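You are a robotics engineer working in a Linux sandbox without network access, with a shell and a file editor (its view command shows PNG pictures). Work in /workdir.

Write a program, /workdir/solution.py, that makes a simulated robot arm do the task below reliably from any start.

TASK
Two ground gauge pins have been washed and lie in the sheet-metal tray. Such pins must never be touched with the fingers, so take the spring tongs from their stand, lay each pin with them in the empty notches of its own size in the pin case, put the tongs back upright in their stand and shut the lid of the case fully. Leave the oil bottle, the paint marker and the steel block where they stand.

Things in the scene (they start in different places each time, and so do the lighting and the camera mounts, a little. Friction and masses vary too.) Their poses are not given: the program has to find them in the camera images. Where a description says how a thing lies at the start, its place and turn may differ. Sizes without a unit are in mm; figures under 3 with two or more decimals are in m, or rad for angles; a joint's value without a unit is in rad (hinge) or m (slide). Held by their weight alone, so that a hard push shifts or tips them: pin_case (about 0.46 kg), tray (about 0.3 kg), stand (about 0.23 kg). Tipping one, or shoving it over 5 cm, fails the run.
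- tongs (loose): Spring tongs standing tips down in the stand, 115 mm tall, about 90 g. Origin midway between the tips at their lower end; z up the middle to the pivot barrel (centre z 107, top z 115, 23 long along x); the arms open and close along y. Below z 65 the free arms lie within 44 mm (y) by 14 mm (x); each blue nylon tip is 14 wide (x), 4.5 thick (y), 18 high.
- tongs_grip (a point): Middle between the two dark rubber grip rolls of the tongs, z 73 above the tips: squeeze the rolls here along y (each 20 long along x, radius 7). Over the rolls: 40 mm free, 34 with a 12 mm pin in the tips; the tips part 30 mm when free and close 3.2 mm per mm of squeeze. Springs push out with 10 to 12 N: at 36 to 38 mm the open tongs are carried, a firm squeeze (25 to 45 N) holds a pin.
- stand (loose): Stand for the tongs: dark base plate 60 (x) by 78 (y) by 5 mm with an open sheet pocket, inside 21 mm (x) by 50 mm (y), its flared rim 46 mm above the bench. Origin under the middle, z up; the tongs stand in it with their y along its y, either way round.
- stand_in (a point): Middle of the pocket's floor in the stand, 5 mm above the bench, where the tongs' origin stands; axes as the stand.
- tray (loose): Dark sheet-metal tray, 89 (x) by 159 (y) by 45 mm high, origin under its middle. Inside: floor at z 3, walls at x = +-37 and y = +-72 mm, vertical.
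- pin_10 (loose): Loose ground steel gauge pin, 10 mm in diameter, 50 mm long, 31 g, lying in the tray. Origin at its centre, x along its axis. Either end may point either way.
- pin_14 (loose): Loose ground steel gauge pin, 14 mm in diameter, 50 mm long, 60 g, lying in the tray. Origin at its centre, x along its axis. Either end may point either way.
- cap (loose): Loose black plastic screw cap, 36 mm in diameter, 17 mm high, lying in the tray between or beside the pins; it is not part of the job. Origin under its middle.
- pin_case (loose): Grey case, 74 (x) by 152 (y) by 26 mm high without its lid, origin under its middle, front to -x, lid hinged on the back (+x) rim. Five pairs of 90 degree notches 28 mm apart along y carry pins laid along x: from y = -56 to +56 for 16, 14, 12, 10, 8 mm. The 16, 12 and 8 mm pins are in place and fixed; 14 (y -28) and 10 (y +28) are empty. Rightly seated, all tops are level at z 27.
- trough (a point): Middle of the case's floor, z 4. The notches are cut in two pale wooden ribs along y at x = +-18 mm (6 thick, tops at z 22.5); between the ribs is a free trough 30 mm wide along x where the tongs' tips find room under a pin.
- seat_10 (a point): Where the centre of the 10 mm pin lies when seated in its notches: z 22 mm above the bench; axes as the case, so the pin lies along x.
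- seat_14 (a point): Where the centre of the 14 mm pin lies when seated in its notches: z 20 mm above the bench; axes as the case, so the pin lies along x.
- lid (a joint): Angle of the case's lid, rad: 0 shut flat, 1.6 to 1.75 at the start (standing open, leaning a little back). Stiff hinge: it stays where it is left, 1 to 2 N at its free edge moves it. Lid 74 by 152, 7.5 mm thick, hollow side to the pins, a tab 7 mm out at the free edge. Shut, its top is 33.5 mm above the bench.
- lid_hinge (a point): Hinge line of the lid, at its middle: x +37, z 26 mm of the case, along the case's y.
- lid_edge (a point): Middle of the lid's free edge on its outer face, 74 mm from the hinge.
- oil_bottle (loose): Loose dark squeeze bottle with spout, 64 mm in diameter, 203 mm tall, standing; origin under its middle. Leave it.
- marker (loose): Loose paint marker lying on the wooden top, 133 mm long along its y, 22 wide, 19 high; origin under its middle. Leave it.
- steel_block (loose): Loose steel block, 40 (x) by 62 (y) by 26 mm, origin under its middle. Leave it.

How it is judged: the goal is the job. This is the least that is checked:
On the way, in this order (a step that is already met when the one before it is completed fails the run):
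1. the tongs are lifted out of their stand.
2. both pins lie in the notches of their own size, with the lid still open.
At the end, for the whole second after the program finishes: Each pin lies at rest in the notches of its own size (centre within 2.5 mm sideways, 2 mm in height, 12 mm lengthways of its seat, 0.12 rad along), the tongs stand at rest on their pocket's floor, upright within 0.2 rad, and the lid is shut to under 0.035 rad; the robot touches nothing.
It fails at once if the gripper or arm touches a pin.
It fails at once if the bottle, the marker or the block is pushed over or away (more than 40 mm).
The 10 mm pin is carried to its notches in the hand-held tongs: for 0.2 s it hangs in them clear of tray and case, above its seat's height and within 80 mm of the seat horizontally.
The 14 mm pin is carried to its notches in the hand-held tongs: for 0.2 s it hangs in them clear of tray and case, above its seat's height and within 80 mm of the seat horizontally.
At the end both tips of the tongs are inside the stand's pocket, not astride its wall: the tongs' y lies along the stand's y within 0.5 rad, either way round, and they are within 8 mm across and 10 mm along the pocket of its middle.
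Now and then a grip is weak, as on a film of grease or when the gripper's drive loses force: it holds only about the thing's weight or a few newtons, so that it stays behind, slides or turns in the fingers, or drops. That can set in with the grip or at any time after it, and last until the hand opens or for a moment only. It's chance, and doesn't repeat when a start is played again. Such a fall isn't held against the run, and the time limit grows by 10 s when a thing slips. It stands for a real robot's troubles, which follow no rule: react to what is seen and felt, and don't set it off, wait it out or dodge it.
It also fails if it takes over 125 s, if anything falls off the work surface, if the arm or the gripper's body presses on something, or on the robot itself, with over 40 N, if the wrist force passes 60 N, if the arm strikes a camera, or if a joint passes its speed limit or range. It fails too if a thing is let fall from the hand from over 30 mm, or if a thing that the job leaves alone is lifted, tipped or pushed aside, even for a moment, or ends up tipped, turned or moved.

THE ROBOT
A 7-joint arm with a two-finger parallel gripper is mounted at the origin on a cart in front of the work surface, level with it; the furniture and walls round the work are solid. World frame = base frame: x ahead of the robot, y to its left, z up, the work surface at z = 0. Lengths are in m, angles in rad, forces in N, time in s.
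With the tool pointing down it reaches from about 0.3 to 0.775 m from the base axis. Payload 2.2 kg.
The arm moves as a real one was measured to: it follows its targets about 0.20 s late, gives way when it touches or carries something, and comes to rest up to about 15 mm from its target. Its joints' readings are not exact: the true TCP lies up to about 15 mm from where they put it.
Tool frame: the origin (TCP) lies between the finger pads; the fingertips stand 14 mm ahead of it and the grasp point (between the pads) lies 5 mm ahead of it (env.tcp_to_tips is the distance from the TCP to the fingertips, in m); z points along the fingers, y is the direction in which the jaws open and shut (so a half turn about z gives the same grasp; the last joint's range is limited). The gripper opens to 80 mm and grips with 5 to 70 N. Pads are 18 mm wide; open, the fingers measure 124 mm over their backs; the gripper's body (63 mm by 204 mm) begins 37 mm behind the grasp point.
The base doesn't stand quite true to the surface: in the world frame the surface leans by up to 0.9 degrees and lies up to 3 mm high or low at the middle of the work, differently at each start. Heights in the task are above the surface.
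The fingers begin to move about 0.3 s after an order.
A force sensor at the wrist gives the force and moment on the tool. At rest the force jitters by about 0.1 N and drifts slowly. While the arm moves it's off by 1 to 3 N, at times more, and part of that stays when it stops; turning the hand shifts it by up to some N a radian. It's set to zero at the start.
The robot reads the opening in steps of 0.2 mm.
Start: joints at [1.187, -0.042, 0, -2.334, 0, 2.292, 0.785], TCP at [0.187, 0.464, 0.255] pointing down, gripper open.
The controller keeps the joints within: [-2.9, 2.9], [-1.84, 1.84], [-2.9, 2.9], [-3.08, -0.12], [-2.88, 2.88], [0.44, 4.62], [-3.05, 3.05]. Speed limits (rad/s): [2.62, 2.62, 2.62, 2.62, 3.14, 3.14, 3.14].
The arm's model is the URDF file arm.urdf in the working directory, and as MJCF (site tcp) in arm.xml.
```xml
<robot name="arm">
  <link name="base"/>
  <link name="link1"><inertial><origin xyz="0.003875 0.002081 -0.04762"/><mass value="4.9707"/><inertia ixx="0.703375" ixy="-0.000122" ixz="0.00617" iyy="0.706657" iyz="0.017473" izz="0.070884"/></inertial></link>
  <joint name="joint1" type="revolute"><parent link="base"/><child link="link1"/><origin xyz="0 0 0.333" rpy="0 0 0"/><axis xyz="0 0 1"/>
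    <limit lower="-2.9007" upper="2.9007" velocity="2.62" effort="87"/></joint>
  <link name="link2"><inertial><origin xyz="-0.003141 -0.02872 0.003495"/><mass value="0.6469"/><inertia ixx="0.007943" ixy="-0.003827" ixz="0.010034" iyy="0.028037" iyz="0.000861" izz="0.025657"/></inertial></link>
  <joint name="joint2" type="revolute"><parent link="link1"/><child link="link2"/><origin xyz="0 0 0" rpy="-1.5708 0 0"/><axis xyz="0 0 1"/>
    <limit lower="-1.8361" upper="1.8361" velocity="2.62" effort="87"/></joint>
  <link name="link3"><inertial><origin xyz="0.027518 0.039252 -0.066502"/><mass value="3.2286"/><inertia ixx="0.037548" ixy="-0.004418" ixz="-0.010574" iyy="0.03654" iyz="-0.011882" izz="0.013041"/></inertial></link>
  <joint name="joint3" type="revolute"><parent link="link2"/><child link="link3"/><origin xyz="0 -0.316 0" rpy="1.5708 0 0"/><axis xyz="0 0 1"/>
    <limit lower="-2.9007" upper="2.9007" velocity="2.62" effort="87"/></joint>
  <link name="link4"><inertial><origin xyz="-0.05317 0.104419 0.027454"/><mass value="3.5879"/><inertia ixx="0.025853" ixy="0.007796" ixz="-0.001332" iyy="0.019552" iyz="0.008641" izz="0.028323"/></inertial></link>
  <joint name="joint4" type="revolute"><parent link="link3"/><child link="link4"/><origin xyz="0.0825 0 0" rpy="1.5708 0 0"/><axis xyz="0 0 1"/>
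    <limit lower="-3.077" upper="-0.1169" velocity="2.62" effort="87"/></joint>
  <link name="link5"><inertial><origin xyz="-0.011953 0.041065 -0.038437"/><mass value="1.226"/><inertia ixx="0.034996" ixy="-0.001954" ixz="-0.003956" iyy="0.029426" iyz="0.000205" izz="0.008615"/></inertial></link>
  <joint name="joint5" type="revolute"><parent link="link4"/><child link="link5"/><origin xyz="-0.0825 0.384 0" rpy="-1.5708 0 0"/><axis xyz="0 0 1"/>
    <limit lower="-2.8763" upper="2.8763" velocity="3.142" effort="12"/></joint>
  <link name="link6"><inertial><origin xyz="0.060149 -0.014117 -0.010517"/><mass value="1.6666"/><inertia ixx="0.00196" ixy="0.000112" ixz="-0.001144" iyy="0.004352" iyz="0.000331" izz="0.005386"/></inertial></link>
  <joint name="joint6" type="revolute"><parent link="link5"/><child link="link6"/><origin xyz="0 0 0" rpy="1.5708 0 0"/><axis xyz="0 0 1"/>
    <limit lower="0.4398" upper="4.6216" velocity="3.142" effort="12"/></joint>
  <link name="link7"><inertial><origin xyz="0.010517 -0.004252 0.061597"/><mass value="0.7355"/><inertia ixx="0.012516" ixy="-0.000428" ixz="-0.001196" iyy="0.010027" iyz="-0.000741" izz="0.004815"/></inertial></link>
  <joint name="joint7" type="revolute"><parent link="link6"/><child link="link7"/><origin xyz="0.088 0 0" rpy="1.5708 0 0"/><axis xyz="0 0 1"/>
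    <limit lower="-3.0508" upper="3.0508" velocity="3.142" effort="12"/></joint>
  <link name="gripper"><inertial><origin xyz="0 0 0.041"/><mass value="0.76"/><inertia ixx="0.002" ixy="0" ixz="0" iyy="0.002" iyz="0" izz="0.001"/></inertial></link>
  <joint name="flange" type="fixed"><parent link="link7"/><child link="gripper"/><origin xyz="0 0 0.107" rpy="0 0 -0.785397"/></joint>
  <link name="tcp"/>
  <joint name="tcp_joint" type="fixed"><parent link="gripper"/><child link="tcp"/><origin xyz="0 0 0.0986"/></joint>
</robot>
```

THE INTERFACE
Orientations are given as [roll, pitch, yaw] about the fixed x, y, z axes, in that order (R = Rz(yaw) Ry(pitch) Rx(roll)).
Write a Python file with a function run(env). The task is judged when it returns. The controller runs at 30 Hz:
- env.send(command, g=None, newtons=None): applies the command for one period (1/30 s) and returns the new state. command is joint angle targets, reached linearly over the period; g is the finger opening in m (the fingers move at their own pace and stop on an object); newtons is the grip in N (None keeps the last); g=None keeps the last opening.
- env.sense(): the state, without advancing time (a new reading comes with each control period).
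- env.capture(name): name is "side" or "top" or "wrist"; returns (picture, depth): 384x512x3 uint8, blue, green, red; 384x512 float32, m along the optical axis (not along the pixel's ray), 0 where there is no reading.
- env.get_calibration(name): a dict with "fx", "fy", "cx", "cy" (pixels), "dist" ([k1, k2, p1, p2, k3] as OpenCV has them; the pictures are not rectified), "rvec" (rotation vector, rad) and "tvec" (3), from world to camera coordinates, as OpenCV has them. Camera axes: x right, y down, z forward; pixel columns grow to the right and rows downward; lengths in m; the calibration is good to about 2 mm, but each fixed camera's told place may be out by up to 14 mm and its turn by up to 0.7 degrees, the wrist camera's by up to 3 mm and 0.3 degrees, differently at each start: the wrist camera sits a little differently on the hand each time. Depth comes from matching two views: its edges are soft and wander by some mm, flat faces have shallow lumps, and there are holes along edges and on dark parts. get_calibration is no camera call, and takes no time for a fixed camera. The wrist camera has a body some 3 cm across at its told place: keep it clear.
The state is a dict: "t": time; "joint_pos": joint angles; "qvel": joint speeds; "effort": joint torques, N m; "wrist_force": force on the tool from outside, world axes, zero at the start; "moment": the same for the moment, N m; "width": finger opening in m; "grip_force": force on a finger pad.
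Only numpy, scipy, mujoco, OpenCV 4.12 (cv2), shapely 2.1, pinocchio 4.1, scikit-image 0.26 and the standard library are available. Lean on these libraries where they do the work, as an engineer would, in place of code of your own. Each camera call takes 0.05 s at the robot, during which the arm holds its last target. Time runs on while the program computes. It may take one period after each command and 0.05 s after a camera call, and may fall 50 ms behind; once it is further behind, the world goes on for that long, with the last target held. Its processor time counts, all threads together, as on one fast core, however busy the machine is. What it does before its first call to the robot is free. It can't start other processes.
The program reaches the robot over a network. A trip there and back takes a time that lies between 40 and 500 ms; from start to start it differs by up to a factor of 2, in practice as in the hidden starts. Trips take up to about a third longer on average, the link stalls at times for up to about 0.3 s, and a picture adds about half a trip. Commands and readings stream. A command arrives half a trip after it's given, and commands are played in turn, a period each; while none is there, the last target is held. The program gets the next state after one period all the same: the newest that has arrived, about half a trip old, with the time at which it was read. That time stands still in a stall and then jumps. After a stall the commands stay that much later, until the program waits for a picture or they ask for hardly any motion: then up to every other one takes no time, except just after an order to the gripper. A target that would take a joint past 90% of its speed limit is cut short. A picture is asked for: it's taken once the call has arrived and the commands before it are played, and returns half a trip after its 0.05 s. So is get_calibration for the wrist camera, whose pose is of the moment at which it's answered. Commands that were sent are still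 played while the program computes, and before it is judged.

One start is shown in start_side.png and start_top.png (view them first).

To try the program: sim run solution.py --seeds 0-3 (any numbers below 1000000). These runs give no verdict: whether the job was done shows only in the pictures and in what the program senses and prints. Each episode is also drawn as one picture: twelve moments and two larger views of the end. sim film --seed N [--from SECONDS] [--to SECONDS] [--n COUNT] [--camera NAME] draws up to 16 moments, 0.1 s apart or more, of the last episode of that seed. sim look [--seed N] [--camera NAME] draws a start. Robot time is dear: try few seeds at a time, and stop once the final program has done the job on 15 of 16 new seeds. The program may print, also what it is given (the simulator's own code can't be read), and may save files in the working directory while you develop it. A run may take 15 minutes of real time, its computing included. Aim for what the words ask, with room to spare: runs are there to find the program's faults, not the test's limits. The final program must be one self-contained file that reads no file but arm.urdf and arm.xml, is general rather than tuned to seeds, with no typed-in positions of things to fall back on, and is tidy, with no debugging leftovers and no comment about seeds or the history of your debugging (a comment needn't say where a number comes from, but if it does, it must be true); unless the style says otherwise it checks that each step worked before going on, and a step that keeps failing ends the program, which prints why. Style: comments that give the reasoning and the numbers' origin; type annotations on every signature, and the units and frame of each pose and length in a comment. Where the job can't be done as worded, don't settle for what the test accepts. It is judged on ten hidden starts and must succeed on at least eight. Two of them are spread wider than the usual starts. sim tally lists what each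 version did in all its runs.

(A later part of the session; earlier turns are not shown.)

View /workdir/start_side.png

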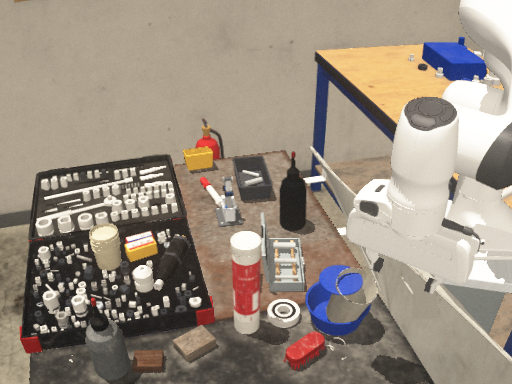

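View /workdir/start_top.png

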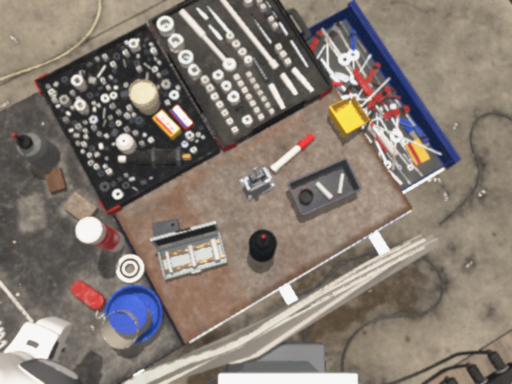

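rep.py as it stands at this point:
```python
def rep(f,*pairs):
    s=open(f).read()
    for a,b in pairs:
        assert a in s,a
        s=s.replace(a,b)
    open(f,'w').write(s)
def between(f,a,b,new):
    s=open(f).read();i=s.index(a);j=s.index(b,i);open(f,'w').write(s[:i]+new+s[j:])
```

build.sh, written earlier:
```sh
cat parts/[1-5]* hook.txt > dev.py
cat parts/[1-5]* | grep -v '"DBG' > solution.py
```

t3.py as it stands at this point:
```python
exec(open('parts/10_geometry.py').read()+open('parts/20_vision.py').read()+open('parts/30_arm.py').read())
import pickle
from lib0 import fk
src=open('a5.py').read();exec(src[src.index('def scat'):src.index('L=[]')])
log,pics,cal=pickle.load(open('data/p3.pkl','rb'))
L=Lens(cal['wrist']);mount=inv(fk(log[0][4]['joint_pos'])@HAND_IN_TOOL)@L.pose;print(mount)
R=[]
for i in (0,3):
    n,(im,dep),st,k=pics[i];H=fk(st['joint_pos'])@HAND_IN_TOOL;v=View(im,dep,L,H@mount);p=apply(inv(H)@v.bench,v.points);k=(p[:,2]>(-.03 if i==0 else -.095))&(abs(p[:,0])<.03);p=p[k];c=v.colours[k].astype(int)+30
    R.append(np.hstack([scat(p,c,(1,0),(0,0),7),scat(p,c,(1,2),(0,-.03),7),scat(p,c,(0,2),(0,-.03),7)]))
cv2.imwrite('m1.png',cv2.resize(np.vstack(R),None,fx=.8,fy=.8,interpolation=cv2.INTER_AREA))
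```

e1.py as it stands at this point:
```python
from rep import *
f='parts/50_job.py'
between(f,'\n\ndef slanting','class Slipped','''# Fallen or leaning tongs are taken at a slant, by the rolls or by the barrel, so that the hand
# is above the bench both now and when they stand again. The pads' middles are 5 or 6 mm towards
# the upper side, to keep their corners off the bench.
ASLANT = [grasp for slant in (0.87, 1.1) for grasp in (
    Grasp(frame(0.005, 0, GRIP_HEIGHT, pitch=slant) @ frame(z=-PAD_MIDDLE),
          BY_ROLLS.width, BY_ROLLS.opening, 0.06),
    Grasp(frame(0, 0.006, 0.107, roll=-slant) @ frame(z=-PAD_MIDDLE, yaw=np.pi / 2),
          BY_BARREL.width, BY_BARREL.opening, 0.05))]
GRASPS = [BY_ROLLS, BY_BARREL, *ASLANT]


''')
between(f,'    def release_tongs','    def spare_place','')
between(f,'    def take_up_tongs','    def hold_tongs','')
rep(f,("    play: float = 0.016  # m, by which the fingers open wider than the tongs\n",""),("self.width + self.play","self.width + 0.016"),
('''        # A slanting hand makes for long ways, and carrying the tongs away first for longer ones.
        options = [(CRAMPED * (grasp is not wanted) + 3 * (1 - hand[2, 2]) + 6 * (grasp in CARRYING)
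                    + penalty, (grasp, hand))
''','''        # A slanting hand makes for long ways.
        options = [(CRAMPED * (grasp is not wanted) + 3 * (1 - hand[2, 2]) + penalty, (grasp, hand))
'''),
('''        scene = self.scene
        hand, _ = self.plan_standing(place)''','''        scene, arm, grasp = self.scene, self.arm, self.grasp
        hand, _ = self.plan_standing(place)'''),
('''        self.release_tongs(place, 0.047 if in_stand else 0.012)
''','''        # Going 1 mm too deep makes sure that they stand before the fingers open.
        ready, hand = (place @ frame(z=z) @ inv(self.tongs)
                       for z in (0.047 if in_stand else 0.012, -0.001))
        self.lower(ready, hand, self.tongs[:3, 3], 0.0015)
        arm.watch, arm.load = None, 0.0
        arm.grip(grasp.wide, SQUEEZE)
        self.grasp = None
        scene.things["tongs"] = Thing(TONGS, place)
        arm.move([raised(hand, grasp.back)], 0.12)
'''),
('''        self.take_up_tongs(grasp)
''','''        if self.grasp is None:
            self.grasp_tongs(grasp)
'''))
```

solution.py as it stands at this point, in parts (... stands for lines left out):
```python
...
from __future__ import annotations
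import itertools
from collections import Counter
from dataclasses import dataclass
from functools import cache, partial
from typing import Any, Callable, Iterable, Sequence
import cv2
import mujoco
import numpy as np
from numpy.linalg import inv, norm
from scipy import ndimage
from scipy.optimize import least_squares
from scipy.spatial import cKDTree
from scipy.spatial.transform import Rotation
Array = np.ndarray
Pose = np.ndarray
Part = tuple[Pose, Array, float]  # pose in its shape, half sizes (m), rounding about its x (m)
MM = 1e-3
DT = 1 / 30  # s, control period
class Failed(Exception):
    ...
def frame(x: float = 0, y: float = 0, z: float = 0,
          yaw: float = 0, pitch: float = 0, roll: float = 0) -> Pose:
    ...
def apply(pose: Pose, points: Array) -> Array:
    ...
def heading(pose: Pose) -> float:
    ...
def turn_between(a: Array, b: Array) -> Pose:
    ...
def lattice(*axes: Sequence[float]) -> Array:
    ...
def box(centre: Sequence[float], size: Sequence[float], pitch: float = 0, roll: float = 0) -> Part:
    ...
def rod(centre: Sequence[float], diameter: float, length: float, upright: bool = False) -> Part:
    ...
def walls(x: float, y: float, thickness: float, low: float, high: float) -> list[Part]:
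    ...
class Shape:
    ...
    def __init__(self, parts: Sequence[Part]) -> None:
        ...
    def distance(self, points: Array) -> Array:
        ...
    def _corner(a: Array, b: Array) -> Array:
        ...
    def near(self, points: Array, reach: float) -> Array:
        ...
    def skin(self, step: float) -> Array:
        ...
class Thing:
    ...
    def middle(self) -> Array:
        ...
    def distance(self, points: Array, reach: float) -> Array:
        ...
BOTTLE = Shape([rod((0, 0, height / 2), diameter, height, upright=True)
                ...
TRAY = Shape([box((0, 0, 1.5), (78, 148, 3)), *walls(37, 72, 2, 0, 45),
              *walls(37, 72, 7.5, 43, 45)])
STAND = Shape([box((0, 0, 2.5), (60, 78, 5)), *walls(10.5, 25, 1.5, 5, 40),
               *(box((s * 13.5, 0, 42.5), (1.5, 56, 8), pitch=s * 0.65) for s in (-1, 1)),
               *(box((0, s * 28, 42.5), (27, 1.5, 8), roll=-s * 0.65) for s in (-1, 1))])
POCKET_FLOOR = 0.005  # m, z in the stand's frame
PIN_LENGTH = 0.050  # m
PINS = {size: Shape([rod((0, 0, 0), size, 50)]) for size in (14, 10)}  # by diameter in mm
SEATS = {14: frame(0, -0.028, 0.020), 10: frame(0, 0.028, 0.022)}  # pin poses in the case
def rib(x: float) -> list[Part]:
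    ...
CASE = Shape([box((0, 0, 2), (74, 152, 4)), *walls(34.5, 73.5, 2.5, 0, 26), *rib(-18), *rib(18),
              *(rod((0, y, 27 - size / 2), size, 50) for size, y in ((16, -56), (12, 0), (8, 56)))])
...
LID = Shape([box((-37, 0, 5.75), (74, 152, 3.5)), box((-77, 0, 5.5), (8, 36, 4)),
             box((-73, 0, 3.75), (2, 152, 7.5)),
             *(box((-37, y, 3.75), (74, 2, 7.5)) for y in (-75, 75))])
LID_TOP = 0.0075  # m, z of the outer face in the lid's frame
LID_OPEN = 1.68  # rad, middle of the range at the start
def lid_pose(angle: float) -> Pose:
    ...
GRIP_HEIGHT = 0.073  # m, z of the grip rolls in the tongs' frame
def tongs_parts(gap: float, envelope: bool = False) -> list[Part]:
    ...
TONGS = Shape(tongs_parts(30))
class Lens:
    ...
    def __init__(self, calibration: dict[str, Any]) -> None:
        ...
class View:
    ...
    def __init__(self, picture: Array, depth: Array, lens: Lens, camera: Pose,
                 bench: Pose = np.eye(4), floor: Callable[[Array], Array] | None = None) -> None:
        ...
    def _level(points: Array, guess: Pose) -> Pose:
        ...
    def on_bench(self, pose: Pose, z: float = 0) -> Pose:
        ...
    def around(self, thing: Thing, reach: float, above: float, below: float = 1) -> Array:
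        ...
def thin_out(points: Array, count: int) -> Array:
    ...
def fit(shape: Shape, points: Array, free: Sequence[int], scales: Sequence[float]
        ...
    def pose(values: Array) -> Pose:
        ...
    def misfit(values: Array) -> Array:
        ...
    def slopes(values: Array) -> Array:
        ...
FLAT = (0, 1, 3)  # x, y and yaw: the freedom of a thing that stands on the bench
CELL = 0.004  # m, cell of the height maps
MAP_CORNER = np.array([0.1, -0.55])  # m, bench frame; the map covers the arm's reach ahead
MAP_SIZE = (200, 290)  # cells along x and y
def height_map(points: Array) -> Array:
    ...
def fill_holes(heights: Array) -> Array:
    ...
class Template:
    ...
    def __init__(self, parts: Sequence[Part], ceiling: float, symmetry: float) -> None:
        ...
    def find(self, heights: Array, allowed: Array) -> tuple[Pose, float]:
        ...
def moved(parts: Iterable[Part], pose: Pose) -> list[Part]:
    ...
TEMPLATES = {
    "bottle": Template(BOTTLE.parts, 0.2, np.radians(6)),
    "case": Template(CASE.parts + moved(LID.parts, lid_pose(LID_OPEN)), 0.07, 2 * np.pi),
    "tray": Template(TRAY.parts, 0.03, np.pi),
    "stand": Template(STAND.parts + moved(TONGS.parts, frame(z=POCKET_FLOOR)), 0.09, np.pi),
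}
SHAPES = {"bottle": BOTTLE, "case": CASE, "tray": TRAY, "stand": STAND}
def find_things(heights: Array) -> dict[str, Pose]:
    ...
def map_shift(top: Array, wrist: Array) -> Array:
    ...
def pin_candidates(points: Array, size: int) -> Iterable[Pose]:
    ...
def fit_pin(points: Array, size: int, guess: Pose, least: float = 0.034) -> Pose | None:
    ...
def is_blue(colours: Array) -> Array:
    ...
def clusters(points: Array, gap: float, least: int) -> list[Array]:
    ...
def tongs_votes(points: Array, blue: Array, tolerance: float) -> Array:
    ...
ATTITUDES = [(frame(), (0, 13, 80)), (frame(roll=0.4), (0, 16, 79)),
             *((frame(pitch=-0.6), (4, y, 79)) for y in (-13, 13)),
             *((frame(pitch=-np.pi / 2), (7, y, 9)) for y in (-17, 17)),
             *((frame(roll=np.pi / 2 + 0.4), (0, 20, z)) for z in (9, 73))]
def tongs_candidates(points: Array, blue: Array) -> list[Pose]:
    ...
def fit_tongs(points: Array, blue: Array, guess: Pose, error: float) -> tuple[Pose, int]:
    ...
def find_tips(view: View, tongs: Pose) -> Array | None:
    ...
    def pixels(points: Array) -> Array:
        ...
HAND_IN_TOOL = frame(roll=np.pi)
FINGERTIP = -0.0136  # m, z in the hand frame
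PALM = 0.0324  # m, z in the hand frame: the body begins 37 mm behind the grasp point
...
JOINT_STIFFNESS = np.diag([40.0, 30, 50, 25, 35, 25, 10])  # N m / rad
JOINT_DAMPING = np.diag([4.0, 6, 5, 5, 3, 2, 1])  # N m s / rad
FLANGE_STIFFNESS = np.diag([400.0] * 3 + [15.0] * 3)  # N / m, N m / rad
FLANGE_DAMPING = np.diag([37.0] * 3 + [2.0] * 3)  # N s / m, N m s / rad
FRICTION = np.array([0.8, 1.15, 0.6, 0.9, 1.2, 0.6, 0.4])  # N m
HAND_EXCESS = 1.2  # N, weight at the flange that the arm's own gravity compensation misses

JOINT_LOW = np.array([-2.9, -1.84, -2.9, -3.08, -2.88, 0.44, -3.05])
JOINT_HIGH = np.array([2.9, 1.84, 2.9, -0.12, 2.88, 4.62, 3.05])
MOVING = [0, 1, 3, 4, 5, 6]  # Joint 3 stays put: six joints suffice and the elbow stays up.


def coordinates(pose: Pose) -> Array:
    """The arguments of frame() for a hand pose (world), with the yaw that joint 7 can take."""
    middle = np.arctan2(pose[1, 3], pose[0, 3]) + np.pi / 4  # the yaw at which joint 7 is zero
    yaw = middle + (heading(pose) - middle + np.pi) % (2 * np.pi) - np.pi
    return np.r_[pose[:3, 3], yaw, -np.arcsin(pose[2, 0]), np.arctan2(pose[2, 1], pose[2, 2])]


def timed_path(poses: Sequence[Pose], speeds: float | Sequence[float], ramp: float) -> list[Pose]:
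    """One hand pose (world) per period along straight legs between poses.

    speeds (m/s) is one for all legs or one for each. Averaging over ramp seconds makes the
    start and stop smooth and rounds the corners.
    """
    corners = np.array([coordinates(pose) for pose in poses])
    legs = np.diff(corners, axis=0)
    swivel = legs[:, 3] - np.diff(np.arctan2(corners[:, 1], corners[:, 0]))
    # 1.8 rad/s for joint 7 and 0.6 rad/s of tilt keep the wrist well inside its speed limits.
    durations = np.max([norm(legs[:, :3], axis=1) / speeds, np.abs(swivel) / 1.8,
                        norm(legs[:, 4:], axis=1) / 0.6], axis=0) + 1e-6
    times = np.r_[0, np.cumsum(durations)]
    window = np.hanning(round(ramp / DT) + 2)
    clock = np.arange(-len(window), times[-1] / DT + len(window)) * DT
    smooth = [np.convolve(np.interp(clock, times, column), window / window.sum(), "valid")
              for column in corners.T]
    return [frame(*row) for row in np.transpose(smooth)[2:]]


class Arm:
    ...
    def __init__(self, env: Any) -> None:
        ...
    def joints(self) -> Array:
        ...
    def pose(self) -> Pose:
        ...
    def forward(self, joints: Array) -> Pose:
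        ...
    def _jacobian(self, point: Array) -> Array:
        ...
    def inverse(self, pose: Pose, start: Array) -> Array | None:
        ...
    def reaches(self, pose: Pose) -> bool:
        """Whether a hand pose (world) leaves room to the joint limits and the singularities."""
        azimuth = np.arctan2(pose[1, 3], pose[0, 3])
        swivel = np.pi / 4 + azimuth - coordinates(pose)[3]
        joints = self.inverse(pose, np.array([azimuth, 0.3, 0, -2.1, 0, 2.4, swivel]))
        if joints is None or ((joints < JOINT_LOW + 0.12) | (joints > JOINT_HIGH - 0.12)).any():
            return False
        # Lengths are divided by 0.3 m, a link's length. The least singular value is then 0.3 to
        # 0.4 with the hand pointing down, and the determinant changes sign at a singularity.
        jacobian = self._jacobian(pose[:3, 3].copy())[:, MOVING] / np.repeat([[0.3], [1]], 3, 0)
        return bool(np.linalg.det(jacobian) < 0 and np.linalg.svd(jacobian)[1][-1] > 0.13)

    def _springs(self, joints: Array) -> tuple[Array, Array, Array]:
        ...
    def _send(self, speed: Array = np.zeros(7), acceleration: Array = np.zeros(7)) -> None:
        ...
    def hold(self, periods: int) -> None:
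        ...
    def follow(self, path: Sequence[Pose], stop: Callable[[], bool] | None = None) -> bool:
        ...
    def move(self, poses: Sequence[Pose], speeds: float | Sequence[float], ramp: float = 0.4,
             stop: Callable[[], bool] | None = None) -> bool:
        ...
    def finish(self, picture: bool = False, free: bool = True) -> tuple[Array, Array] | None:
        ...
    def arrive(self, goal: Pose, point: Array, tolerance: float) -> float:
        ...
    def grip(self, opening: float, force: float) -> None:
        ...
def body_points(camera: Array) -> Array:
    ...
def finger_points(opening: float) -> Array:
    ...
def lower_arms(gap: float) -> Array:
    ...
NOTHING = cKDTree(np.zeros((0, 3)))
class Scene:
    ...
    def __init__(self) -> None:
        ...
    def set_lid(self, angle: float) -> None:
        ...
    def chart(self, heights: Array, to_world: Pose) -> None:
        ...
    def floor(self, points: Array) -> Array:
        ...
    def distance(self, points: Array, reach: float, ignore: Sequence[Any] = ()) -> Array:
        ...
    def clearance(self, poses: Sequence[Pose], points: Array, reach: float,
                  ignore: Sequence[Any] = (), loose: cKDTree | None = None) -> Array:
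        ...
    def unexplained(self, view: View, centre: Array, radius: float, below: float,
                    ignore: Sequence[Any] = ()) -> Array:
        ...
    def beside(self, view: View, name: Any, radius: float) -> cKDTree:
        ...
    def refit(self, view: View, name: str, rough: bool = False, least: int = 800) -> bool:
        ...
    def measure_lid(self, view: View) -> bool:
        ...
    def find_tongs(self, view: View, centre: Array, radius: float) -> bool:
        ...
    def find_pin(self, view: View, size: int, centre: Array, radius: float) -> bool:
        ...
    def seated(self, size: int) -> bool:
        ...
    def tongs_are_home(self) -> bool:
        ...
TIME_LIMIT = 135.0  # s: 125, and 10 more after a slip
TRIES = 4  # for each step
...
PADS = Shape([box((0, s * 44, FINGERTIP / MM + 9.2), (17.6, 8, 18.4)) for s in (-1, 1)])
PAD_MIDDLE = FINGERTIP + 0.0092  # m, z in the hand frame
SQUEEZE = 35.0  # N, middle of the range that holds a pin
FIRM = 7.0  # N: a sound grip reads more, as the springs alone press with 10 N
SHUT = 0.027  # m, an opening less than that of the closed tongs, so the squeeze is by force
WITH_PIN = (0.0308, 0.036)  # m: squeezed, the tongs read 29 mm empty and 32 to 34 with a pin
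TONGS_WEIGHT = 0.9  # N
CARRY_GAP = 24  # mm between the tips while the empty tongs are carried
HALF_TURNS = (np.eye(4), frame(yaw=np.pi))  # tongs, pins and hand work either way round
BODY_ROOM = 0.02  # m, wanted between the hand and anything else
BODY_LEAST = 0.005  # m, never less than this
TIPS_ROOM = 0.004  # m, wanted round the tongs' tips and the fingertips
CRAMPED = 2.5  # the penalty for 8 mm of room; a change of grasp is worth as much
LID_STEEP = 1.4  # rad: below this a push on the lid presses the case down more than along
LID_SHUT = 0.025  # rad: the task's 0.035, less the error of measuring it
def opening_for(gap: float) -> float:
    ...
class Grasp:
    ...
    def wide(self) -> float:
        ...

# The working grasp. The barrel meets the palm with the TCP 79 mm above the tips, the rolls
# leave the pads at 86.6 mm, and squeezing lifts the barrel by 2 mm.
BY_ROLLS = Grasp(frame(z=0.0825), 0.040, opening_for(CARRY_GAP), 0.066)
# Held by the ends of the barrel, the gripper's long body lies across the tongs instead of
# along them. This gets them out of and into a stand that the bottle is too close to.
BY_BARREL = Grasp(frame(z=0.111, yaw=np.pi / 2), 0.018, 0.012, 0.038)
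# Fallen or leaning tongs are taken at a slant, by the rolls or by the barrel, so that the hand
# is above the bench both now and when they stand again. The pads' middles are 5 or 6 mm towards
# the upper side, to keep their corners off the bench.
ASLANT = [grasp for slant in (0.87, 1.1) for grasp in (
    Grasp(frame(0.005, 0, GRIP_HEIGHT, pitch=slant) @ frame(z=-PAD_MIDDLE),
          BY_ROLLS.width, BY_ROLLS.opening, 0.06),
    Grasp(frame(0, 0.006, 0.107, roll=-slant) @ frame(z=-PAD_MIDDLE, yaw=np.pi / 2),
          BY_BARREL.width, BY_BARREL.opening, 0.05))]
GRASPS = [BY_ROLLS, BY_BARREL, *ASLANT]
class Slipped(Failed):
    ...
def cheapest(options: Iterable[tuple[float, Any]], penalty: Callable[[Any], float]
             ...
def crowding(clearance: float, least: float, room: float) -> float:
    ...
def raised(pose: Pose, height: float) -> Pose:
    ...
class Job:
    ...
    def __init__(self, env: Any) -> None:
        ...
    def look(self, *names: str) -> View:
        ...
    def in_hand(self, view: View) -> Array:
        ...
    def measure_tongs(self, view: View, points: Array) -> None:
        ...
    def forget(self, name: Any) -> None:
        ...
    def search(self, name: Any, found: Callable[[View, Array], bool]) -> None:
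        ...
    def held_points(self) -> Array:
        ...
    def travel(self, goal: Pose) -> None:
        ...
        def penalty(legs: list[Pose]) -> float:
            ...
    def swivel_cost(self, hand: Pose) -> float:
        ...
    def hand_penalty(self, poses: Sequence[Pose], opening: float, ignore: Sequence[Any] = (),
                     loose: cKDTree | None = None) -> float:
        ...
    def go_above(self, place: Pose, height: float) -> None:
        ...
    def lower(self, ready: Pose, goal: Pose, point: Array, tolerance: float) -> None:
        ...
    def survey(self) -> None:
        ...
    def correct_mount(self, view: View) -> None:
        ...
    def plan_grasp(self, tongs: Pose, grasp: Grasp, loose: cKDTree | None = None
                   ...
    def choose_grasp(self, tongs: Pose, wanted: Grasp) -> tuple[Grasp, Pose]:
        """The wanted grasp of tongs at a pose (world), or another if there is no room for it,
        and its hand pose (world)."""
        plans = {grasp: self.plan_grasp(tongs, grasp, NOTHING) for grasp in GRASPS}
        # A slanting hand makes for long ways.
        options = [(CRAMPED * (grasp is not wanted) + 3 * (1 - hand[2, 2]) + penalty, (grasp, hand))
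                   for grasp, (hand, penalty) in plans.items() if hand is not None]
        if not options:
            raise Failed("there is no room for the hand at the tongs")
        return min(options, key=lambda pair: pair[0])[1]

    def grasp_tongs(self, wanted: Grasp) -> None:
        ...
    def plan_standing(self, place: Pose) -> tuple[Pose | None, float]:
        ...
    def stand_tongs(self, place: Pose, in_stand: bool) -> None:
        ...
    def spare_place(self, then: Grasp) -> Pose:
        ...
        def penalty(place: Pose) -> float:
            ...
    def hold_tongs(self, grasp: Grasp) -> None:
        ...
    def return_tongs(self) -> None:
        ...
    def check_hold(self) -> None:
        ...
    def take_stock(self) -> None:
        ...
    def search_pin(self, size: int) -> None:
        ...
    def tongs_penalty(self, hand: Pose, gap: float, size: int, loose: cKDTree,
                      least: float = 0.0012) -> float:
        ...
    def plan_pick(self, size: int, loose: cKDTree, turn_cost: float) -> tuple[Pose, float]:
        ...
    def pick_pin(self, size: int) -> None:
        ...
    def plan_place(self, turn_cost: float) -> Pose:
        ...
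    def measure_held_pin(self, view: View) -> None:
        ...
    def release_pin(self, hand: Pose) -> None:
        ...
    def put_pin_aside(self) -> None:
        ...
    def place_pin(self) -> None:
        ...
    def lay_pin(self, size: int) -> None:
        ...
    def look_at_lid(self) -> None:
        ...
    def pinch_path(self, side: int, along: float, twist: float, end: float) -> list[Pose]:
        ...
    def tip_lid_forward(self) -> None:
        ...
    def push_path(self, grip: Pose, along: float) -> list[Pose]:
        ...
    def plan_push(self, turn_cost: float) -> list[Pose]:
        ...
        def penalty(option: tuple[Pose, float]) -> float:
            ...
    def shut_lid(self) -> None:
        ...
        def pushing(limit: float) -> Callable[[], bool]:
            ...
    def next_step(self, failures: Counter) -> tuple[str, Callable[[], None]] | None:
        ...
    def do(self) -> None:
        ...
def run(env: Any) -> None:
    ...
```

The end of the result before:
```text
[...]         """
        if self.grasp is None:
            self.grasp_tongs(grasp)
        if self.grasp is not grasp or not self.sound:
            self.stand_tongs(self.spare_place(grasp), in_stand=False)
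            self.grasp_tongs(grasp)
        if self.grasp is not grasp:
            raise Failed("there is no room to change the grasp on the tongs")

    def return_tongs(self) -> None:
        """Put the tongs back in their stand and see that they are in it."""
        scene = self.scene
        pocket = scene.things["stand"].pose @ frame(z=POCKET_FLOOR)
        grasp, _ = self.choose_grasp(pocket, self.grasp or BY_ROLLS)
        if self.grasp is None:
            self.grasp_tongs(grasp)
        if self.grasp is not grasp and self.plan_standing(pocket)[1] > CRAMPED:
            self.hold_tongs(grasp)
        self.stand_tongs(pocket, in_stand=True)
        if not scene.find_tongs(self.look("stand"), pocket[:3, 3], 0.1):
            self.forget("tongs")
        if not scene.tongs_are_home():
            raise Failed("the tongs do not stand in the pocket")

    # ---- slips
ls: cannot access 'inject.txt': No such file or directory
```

```bash
cd /workdir && sim run dev.py --seeds 7 > logs/7.txt; sed -E 's/([0-9]\.[0-9]{3})[0-9]+/\1/g' logs/7.txt | grep -vE "DBG (refit|arrive|rolls|tips|fit tongs)"
```

```text
seed 7: ran (92.32 s, 2.55 s of it while the program computed)
  peaks (forces smoothed over 0.04 s; joint_speed as a share of its limit): {'wrist_N': 2.39, 'joint_speed': 0.59}
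  printed:
    4.3 DBG mount [-1.164  1.821 -0.802] 0.998 5748 51.0
    4.3 DBG travel [ 0.536 -0.086  0.130 -2.372   0.880  0.033] via [ 0.558 -0.036  0.378] ends [20. 20.] pen 0.0
    8.1 DBG tongs 2328 [ 0.577 -0.044  0.006 ] [-0.011  0.015  0.999] [-0.682  0.730 -0.019] [ 2.049 -1.764  6.043]
    10.9 DBG grip 0.037 10.932
    11.9 DBG travel [ 0.627 -0.144  0.147 -2.393  0.869  -0.000] via [ 0.597 -0.097  0.149] ends [19.735 20.    ] pen 0.0
    16.3 DBG lowered [ 0.363  -0.188  0.895] False
    18.2 DBG travel [ 0.631 -0.140  0.156  0.749  -0.013 -0.003] via [ 0.612 -0.158  0.156] ends [20. 20.] pen 0.020
    21.4 DBG tongs 3054 [ 0.639 -0.145 -0.000] [-0.036  0.024  0.999 ] [ 0.665 -0.745  0.042] [ -18.626 -114.159   -0.747]
    24.9 DBG grip 0.037 10.930
    25.9 DBG travel [ 0.513 -0.193  0.181  0.442 -0.016 -0.016] via [ 0.573 -0.167  0.181] ends [20. 20.] pen 0.0
    27.7 DBG pin 10 [ 0.518 -0.142   0.011] 0.458 -0.003 0.003
    27.7 DBG pin 10 [ 0.518 -0.141  0.011] 0.481 -0.003 0.003
    27.7 DBG pin 10 [ 0.535 -0.183  0.007] 0.48 0.001 -0.000
    27.7 DBG pin 14 [ 0.518 -0.141  0.009] 0.449 -0.004 -0.000
    27.7 DBG seated 14 [ -70.661  -304.112  -13.969] [ 0.136 -0.006]
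    27.7 DBG pick [ 0.516 -0.140  0.093  0.446  0.010 -0.035] 25 0.0 0
    27.7 DBG travel [ 0.516 -0.138  0.143  0.446  0.010 -0.035] via [ 0.515  -0.165  0.181] ends [20.     10.815] pen 0.0
    29.4 DBG pin 14 [ 0.519 -0.139  0.009] 0.476 -0.011 -0.000
    29.4 DBG pick [ 0.517 -0.138  0.093  0.474  0.003 -0.031] 25 0.0 13
    32.0 DBG lowered [ 0.630 -0.096 -0.185] False
    32.0 DBG at pin [-0.514  0.372  6.497]
    32.9 DBG squeeze 0.033 34.997
    33.9 DBG place [ 0.490  0.170  0.105  0.310 -0.002 -0.031] 0.0
    33.9 DBG travel [ 0.489  0.172   0.145  0.310 -0.002 -0.031] via [0.503 0.017 0.151] ends [17.403 18.309] pen 0.168
    36.2 DBG held [ 2.488 -0.558  0.021] [ 0.005 -0.000]
    36.2 DBG place [ 0.489  0.178  0.108  0.327 -0.013 -0.022] 0.0
    38.6 DBG lowered [ 0.492 -0.026  0.896] False
    41.3 DBG lid 4334 1.622 0.995
    41.3 DBG pin 14 [0.492 0.179 0.019] 0.341 0.001 -0.000
    41.3 DBG seated 14 [ 1.718  0.393 -0.120] [ 0.011 -0.    ]
    41.3 Done: lay the 14 mm pin.
    41.3 DBG seated 10 [ -74.929 -413.014  -16.641] [ 0.15   -0.016]
    41.3 DBG pick [ 0.534 -0.182  0.093  0.478  0.003 -0.036] 21 0.0 0
    41.3 DBG travel [ 0.533 -0.180  0.143  0.478  0.003 -0.036] via [ 0.511 -0.000  0.163 ] ends [20. 20.] pen 0.0
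    44.1 DBG pin 10 [ 0.536 -0.182  0.007] 0.48 -0.002 -0.000
    44.1 DBG pick [ 0.535 -0.181  0.093  0.478   0.005 -0.035] 21 0.0 2080
    46.7 DBG lowered [0.177 0.258  0.31  ] False
    46.7 DBG at pin [-0.279  -0.142  3.991]
    47.6 DBG squeeze 0.032 34.997
    48.5 DBG place [ 0.470  0.231  0.112  0.328 -0.01   -0.022] 0.0
    48.5 DBG travel [ 0.469  0.232  0.152  0.328 -0.01   -0.022] via [0.502 0.026 0.152] ends [19.143 16.959] pen 0.054
    51.2 DBG held [ 1.527 -0.353  0.685] [ 0.021 -0.000]
    51.2 DBG place [ 0.47    0.232  0.113  0.332 -0.015  -0.020] 0.0
    54.4 DBG lowered [ 0.934 -0.946  0.802] False
    57.2 DBG lid 5162 1.622 0.998
    57.2 DBG pin 10 [0.474 0.233 0.022 ] 0.332 -0.002 -8.465e-05
    57.2 DBG seated 10 [ 1.948 -0.018 -0.045] [-0.000 -0.    ]
    57.2 Done: lay the 10 mm pin.
    57.2 DBG travel [ 0.409  0.068  0.147  0.332  0.013  -0.020] via [0.439 0.151 0.168] ends [20. 20.] pen 0.0
    62.1 DBG lowered [ 0.495 -0.061  0.635] False
    64.1 DBG travel [ 0.458   0.085  0.123  0.330  0.845 -0.004] via [0.432 0.077 0.155] ends [20. 20.] pen 0.0
    66.9 DBG tongs 2312 [0.413  0.058 0.001 ] [-0.005  0.034  0.999] [-0.339  0.939 -0.033] [-53.837 188.977   4.105]
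    69.6 DBG grip 0.037 10.934
    70.6 DBG travel [ 0.570 -0.052   0.147 -2.396  0.876  0.030] via [ 0.450 -0.048  0.147] ends [20.     18.611] pen 0.039
    73.3 Trouble while trying to put the tongs back: a path leaves the arm's reach.
    73.3 DBG travel [ 0.435 -0.081  0.143 -2.421  0.869 -0.001] via [ 0.502 -0.065  0.175] ends [15.764 20.    ] pen 0.0
    78.4 DBG lowered [0.373 0.163 0.951] False
    80.3 DBG travel [ 0.475 -0.117  0.137  -0.812  1.100  0.04  ] via [ 0.437 -0.115  0.137 ] ends [20. 20.] pen 0.0
    82.5 DBG tongs 5198 [ 0.441  -0.084  0.001] [-0.020  0.006  0.999] [ 0.658 -0.752   0.018] [-129.018   54.99     -1.586 ]
    85.3 DBG grip 0.017 35.000
    86.2 DBG travel [ 0.579 -0.052  0.180 -0.840  1.096  0.039] via [ 0.512 -0.070  0.180] ends [20.     18.334] pen 0.017
    88.0 Trouble while trying to put the tongs back: the wrist camera does not show the stand where it was.
    88.0 DBG travel [ 0.579 -0.052  0.180 -0.840  1.096  0.039] via [ 0.579 -0.052  0.181 ] ends [18.825 18.334] pen 0.0
    89.4 Trouble while trying to put the tongs back: the wrist camera does not show the stand where it was.
    89.4 DBG travel [ 0.579 -0.052  0.180 -0.840  1.096  0.039] via [ 0.579 -0.052  0.180] ends [18.471 18.334] pen 0.0
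    90.8 Stopped: could not put the tongs back: the wrist camera does not show the stand where it was.
    DUMP 2e82a989
seed 7 drawn, picture: /workdir/pics/film_57_7.png
1 run
```

```bash
cd /workdir && grep -n "refit stand" logs/7.txt | cut -c1-100; cat > e1.py <<'E'
from rep import *
between('parts/30_arm.py','def coordinates','def timed_path','''def wrapped(angle: float) -> float:
    """The same angle (rad) between -pi and pi."""
    return (angle + np.pi) % (2 * np.pi) - np.pi


def swivel(pose: Pose) -> float:
    """Roughly the angle (rad) of joint 7 for a hand pose (world).

    It is the bearing of the forearm seen along the hand, plus the 45 degrees by which the
    gripper is mounted. Over the work the forearm slopes outwards and down by about 45 degrees.
    """
    x, y, _ = np.r_[pose[:2, 3] / norm(pose[:2, 3]), -1] @ pose[:3, :3]
    return wrapped(np.arctan2(y, x) + np.pi / 4)


def coordinates(pose: Pose) -> Array:
    """The arguments of frame() for a hand pose (world), with the yaw that joint 7 can take."""
    about = np.arctan2(pose[1, 3], pose[0, 3]) + np.pi / 4 - swivel(pose)
    yaw = about + wrapped(heading(pose) - about)
    return np.r_[pose[:3, 3], yaw, -np.arcsin(pose[2, 0]), np.arctan2(pose[2, 1], pose[2, 2])]


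''')
rep('parts/30_arm.py',("    swivel = legs[:, 3] - np.diff","    turns = legs[:, 3] - np.diff"),("np.abs(swivel) / 1.8","np.abs(turns) / 1.8"),
('''        swivel = np.pi / 4 + azimuth - coordinates(pose)[3]
        joints = self.inverse(pose, np.array([azimuth, 0.3, 0, -2.1, 0, 2.4, swivel]))''','''        last = np.pi / 4 + azimuth - coordinates(pose)[3]
        joints = self.inverse(pose, np.array([azimuth, 0.3, 0, -2.1, 0, 2.4, last]))'''))
f='parts/50_job.py'
between(f,'# Fallen or leaning tongs','GRASPS = ','''# Where neither has room, or the tongs have fallen, they are taken at a slant, by the rolls or by
# the barrel, so that the hand is above the bench both while they lie and when they stand. The
# pads' middles are 5 or 6 mm towards the upper side, to keep their corners off the bench.
ASLANT = [grasp for slant in (0.87, 1.1) for turn in HALF_TURNS for grasp in (
    Grasp(frame(0.005, 0, GRIP_HEIGHT, pitch=slant) @ frame(z=-PAD_MIDDLE) @ turn,
          BY_ROLLS.width, BY_ROLLS.opening, 0.06),
    Grasp(frame(0, 0.006, 0.107, roll=-slant) @ frame(z=-PAD_MIDDLE, yaw=np.pi / 2) @ turn,
          BY_BARREL.width, BY_BARREL.opening, 0.05))]
''')
rep(f,('''        # A slanting hand makes for long ways.
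        options = [(CRAMPED * (grasp is not wanted) + 3 * (1 - hand[2, 2]) + penalty, (grasp, hand))
''','''        # A slanting hand makes for long ways, and from its lower side (the camera is towards
        # its x) little can be seen of the bench.
        options = [(CRAMPED * (grasp is not wanted) + 3 * (1 - hand[2, 2])
                    + 4 * max(-hand[2, 0], 0) + penalty, (grasp, hand))
'''))
E
python e1.py; sh build.sh; python -m pyflakes solution.py; cat > t11.py <<'E'
exec(open('replay.py').read())
import os,time
# j7 estimate against the true IK
j=Job(Env('2e82a989'));rng=np.random.default_rng(0);E=[]
for i in range(3000):
    P=frame(rng.uniform(.38,.68),rng.uniform(-.25,.3),rng.uniform(.05,.25),rng.uniform(-4,4),rng.uniform(-1.1,1.1),rng.uniform(-.3,.3))
    if j.arm.reaches(P):
        az=np.arctan2(P[1,3],P[0,3]);q=j.arm.inverse(P,np.array([az,.3,0,-2.1,0,2.4,np.pi/4+az-coordinates(P)[3]]));E.append(q[6]-swivel(P))
print(len(E),np.percentile(np.abs(E),(50,90,99,100)))
for f in sorted(glob.glob('data/????????.pkl')):
    h=f[5:-4]
    try:
        j=Job(Env(h));j.survey()
    except Exception as e:print(h,'ERR',repr(e));continue
    t0=time.time();g,H=j.choose_grasp(j.scene.things['tongs'].pose,BY_ROLLS);t=time.time()-t0
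    print(h,GRASPS.index(g),coordinates(H),[round(j.plan_grasp(j.scene.things['tongs'].pose,g,NOTHING)[1],1) for g in GRASPS],round(t,2))
E
python t11.py | grep -v DBG | sed 's/np.float64//g'
```

```text
8:    4.3 DBG refit stand 370 0.82 [-7.2011  2.0575  0.    ] 0.011
10:    8.1 DBG refit stand 8650 0.99 [ 0.7661  7.4765 -3.2971] -0.01
19:    21.4 DBG refit stand 3317 1.0 [ 1.1813 -4.4419 -0.0221] -0.012
96:    66.9 DBG refit stand 0 0.0 [-0.0268  0.051   5.2475] 0.0
102:    73.3 DBG refit stand 14369 0.99 [0.1391 4.8861 0.702 ] -0.027
108:    82.5 DBG refit stand 0 0.0 [-0.1845 -0.0753 -6.027 ] -0.0
114:    88.0 DBG refit stand 119 0.97 [-4.4024 -2.8779 -3.6833] 0.068
115:    88.0 DBG refit stand 119 0.97 [-8.936  -3.1811 -3.5388] 0.067
118:    89.4 DBG refit stand 142 0.99 [-5.1541 -3.8977 -3.1047] 0.041
119:    89.4 DBG refit stand 142 0.99 [-5.224 -3.858 -3.103] 0.039
122:    90.8 DBG refit stand 167 0.96 [-5.9126 -3.7917 -2.586 ] 0.028
123:    90.8 DBG refit stand 167 0.96 [-5.9366 -3.7991 -2.5851] 0.027
2392 [0.0865 0.4336 0.8846 1.3654]
1e636fcd ERR Failed('the bench is not in the picture')
235767af 0 [ 0.4234  0.0642  0.093   0.5234 -0.0052 -0.0348] [(0.0), (0.0), (0.7), (0.0), (0.0), (0.0), inf, (0.0), (1.4), (0.0)] 0.15
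2e82a989 4 [ 0.5708 -0.0557  0.0924  0.7695 -0.8807 -0.0331] [inf, inf, (0.8), (3.3), (0.0), (3.3), inf, inf, (0.0), inf] 0.15
4eaa8ee3 0 [ 0.5201  0.0894  0.0999  3.7685 -0.0006  0.013 ] [(0.0), (1.7), (0.0), inf, (0.0), inf, (0.0), inf, (0.0), inf] 0.17
71006336 ERR Failed('the bench is not in the picture')
78866196 ERR Failed('the bench is not in the picture')
81569b90 ERR Failed('the bench is not in the picture')
829407f5 ERR Failed('the bench is not in the picture')
9c89f09d 0 [0.5544 0.0311 0.0987 3.6009 0.0141 0.0291] [(0.0), inf, (0.0), inf, (0.0), inf, (0.0), (0.7), (0.0), inf] 0.1
ac81f946 0 [ 0.585   0.0435  0.0974  0.1601 -0.0095 -0.0227] [(0.0), inf, inf, (0.0), inf, inf, inf, (0.1), inf, inf] 0.11
afd53a1a ERR Failed('the bench is not in the picture')
b8e6a142 0 [ 0.6519  0.0064  0.0982  0.6758 -0.0158 -0.0283] [(0.0), (0.0), (0.6), (0.3), (0.6), inf, inf, inf, inf, inf] 0.13
d0e44d77 1 [ 0.5835  0.0527  0.1284 -0.7934 -0.0177 -0.0059] [inf, (0.0), inf, (0.0), inf, (0.0), inf, (0.0), inf, (0.0)] 0.09
d5517497 ERR Failed('the bench is not in the picture')
d5a4a28e ERR Failed('the bench is not in the picture')
ddc7311a 0 [ 0.5509 -0.0209  0.097   0.3635 -0.0248 -0.0192] [(0.0), (4.0), (0.0), (0.0), (0.0), (0.0), (0.0), (0.0), (0.0), (0.0)] 0.15
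e217b0ee ERR Failed('the bench is not in the picture')
```

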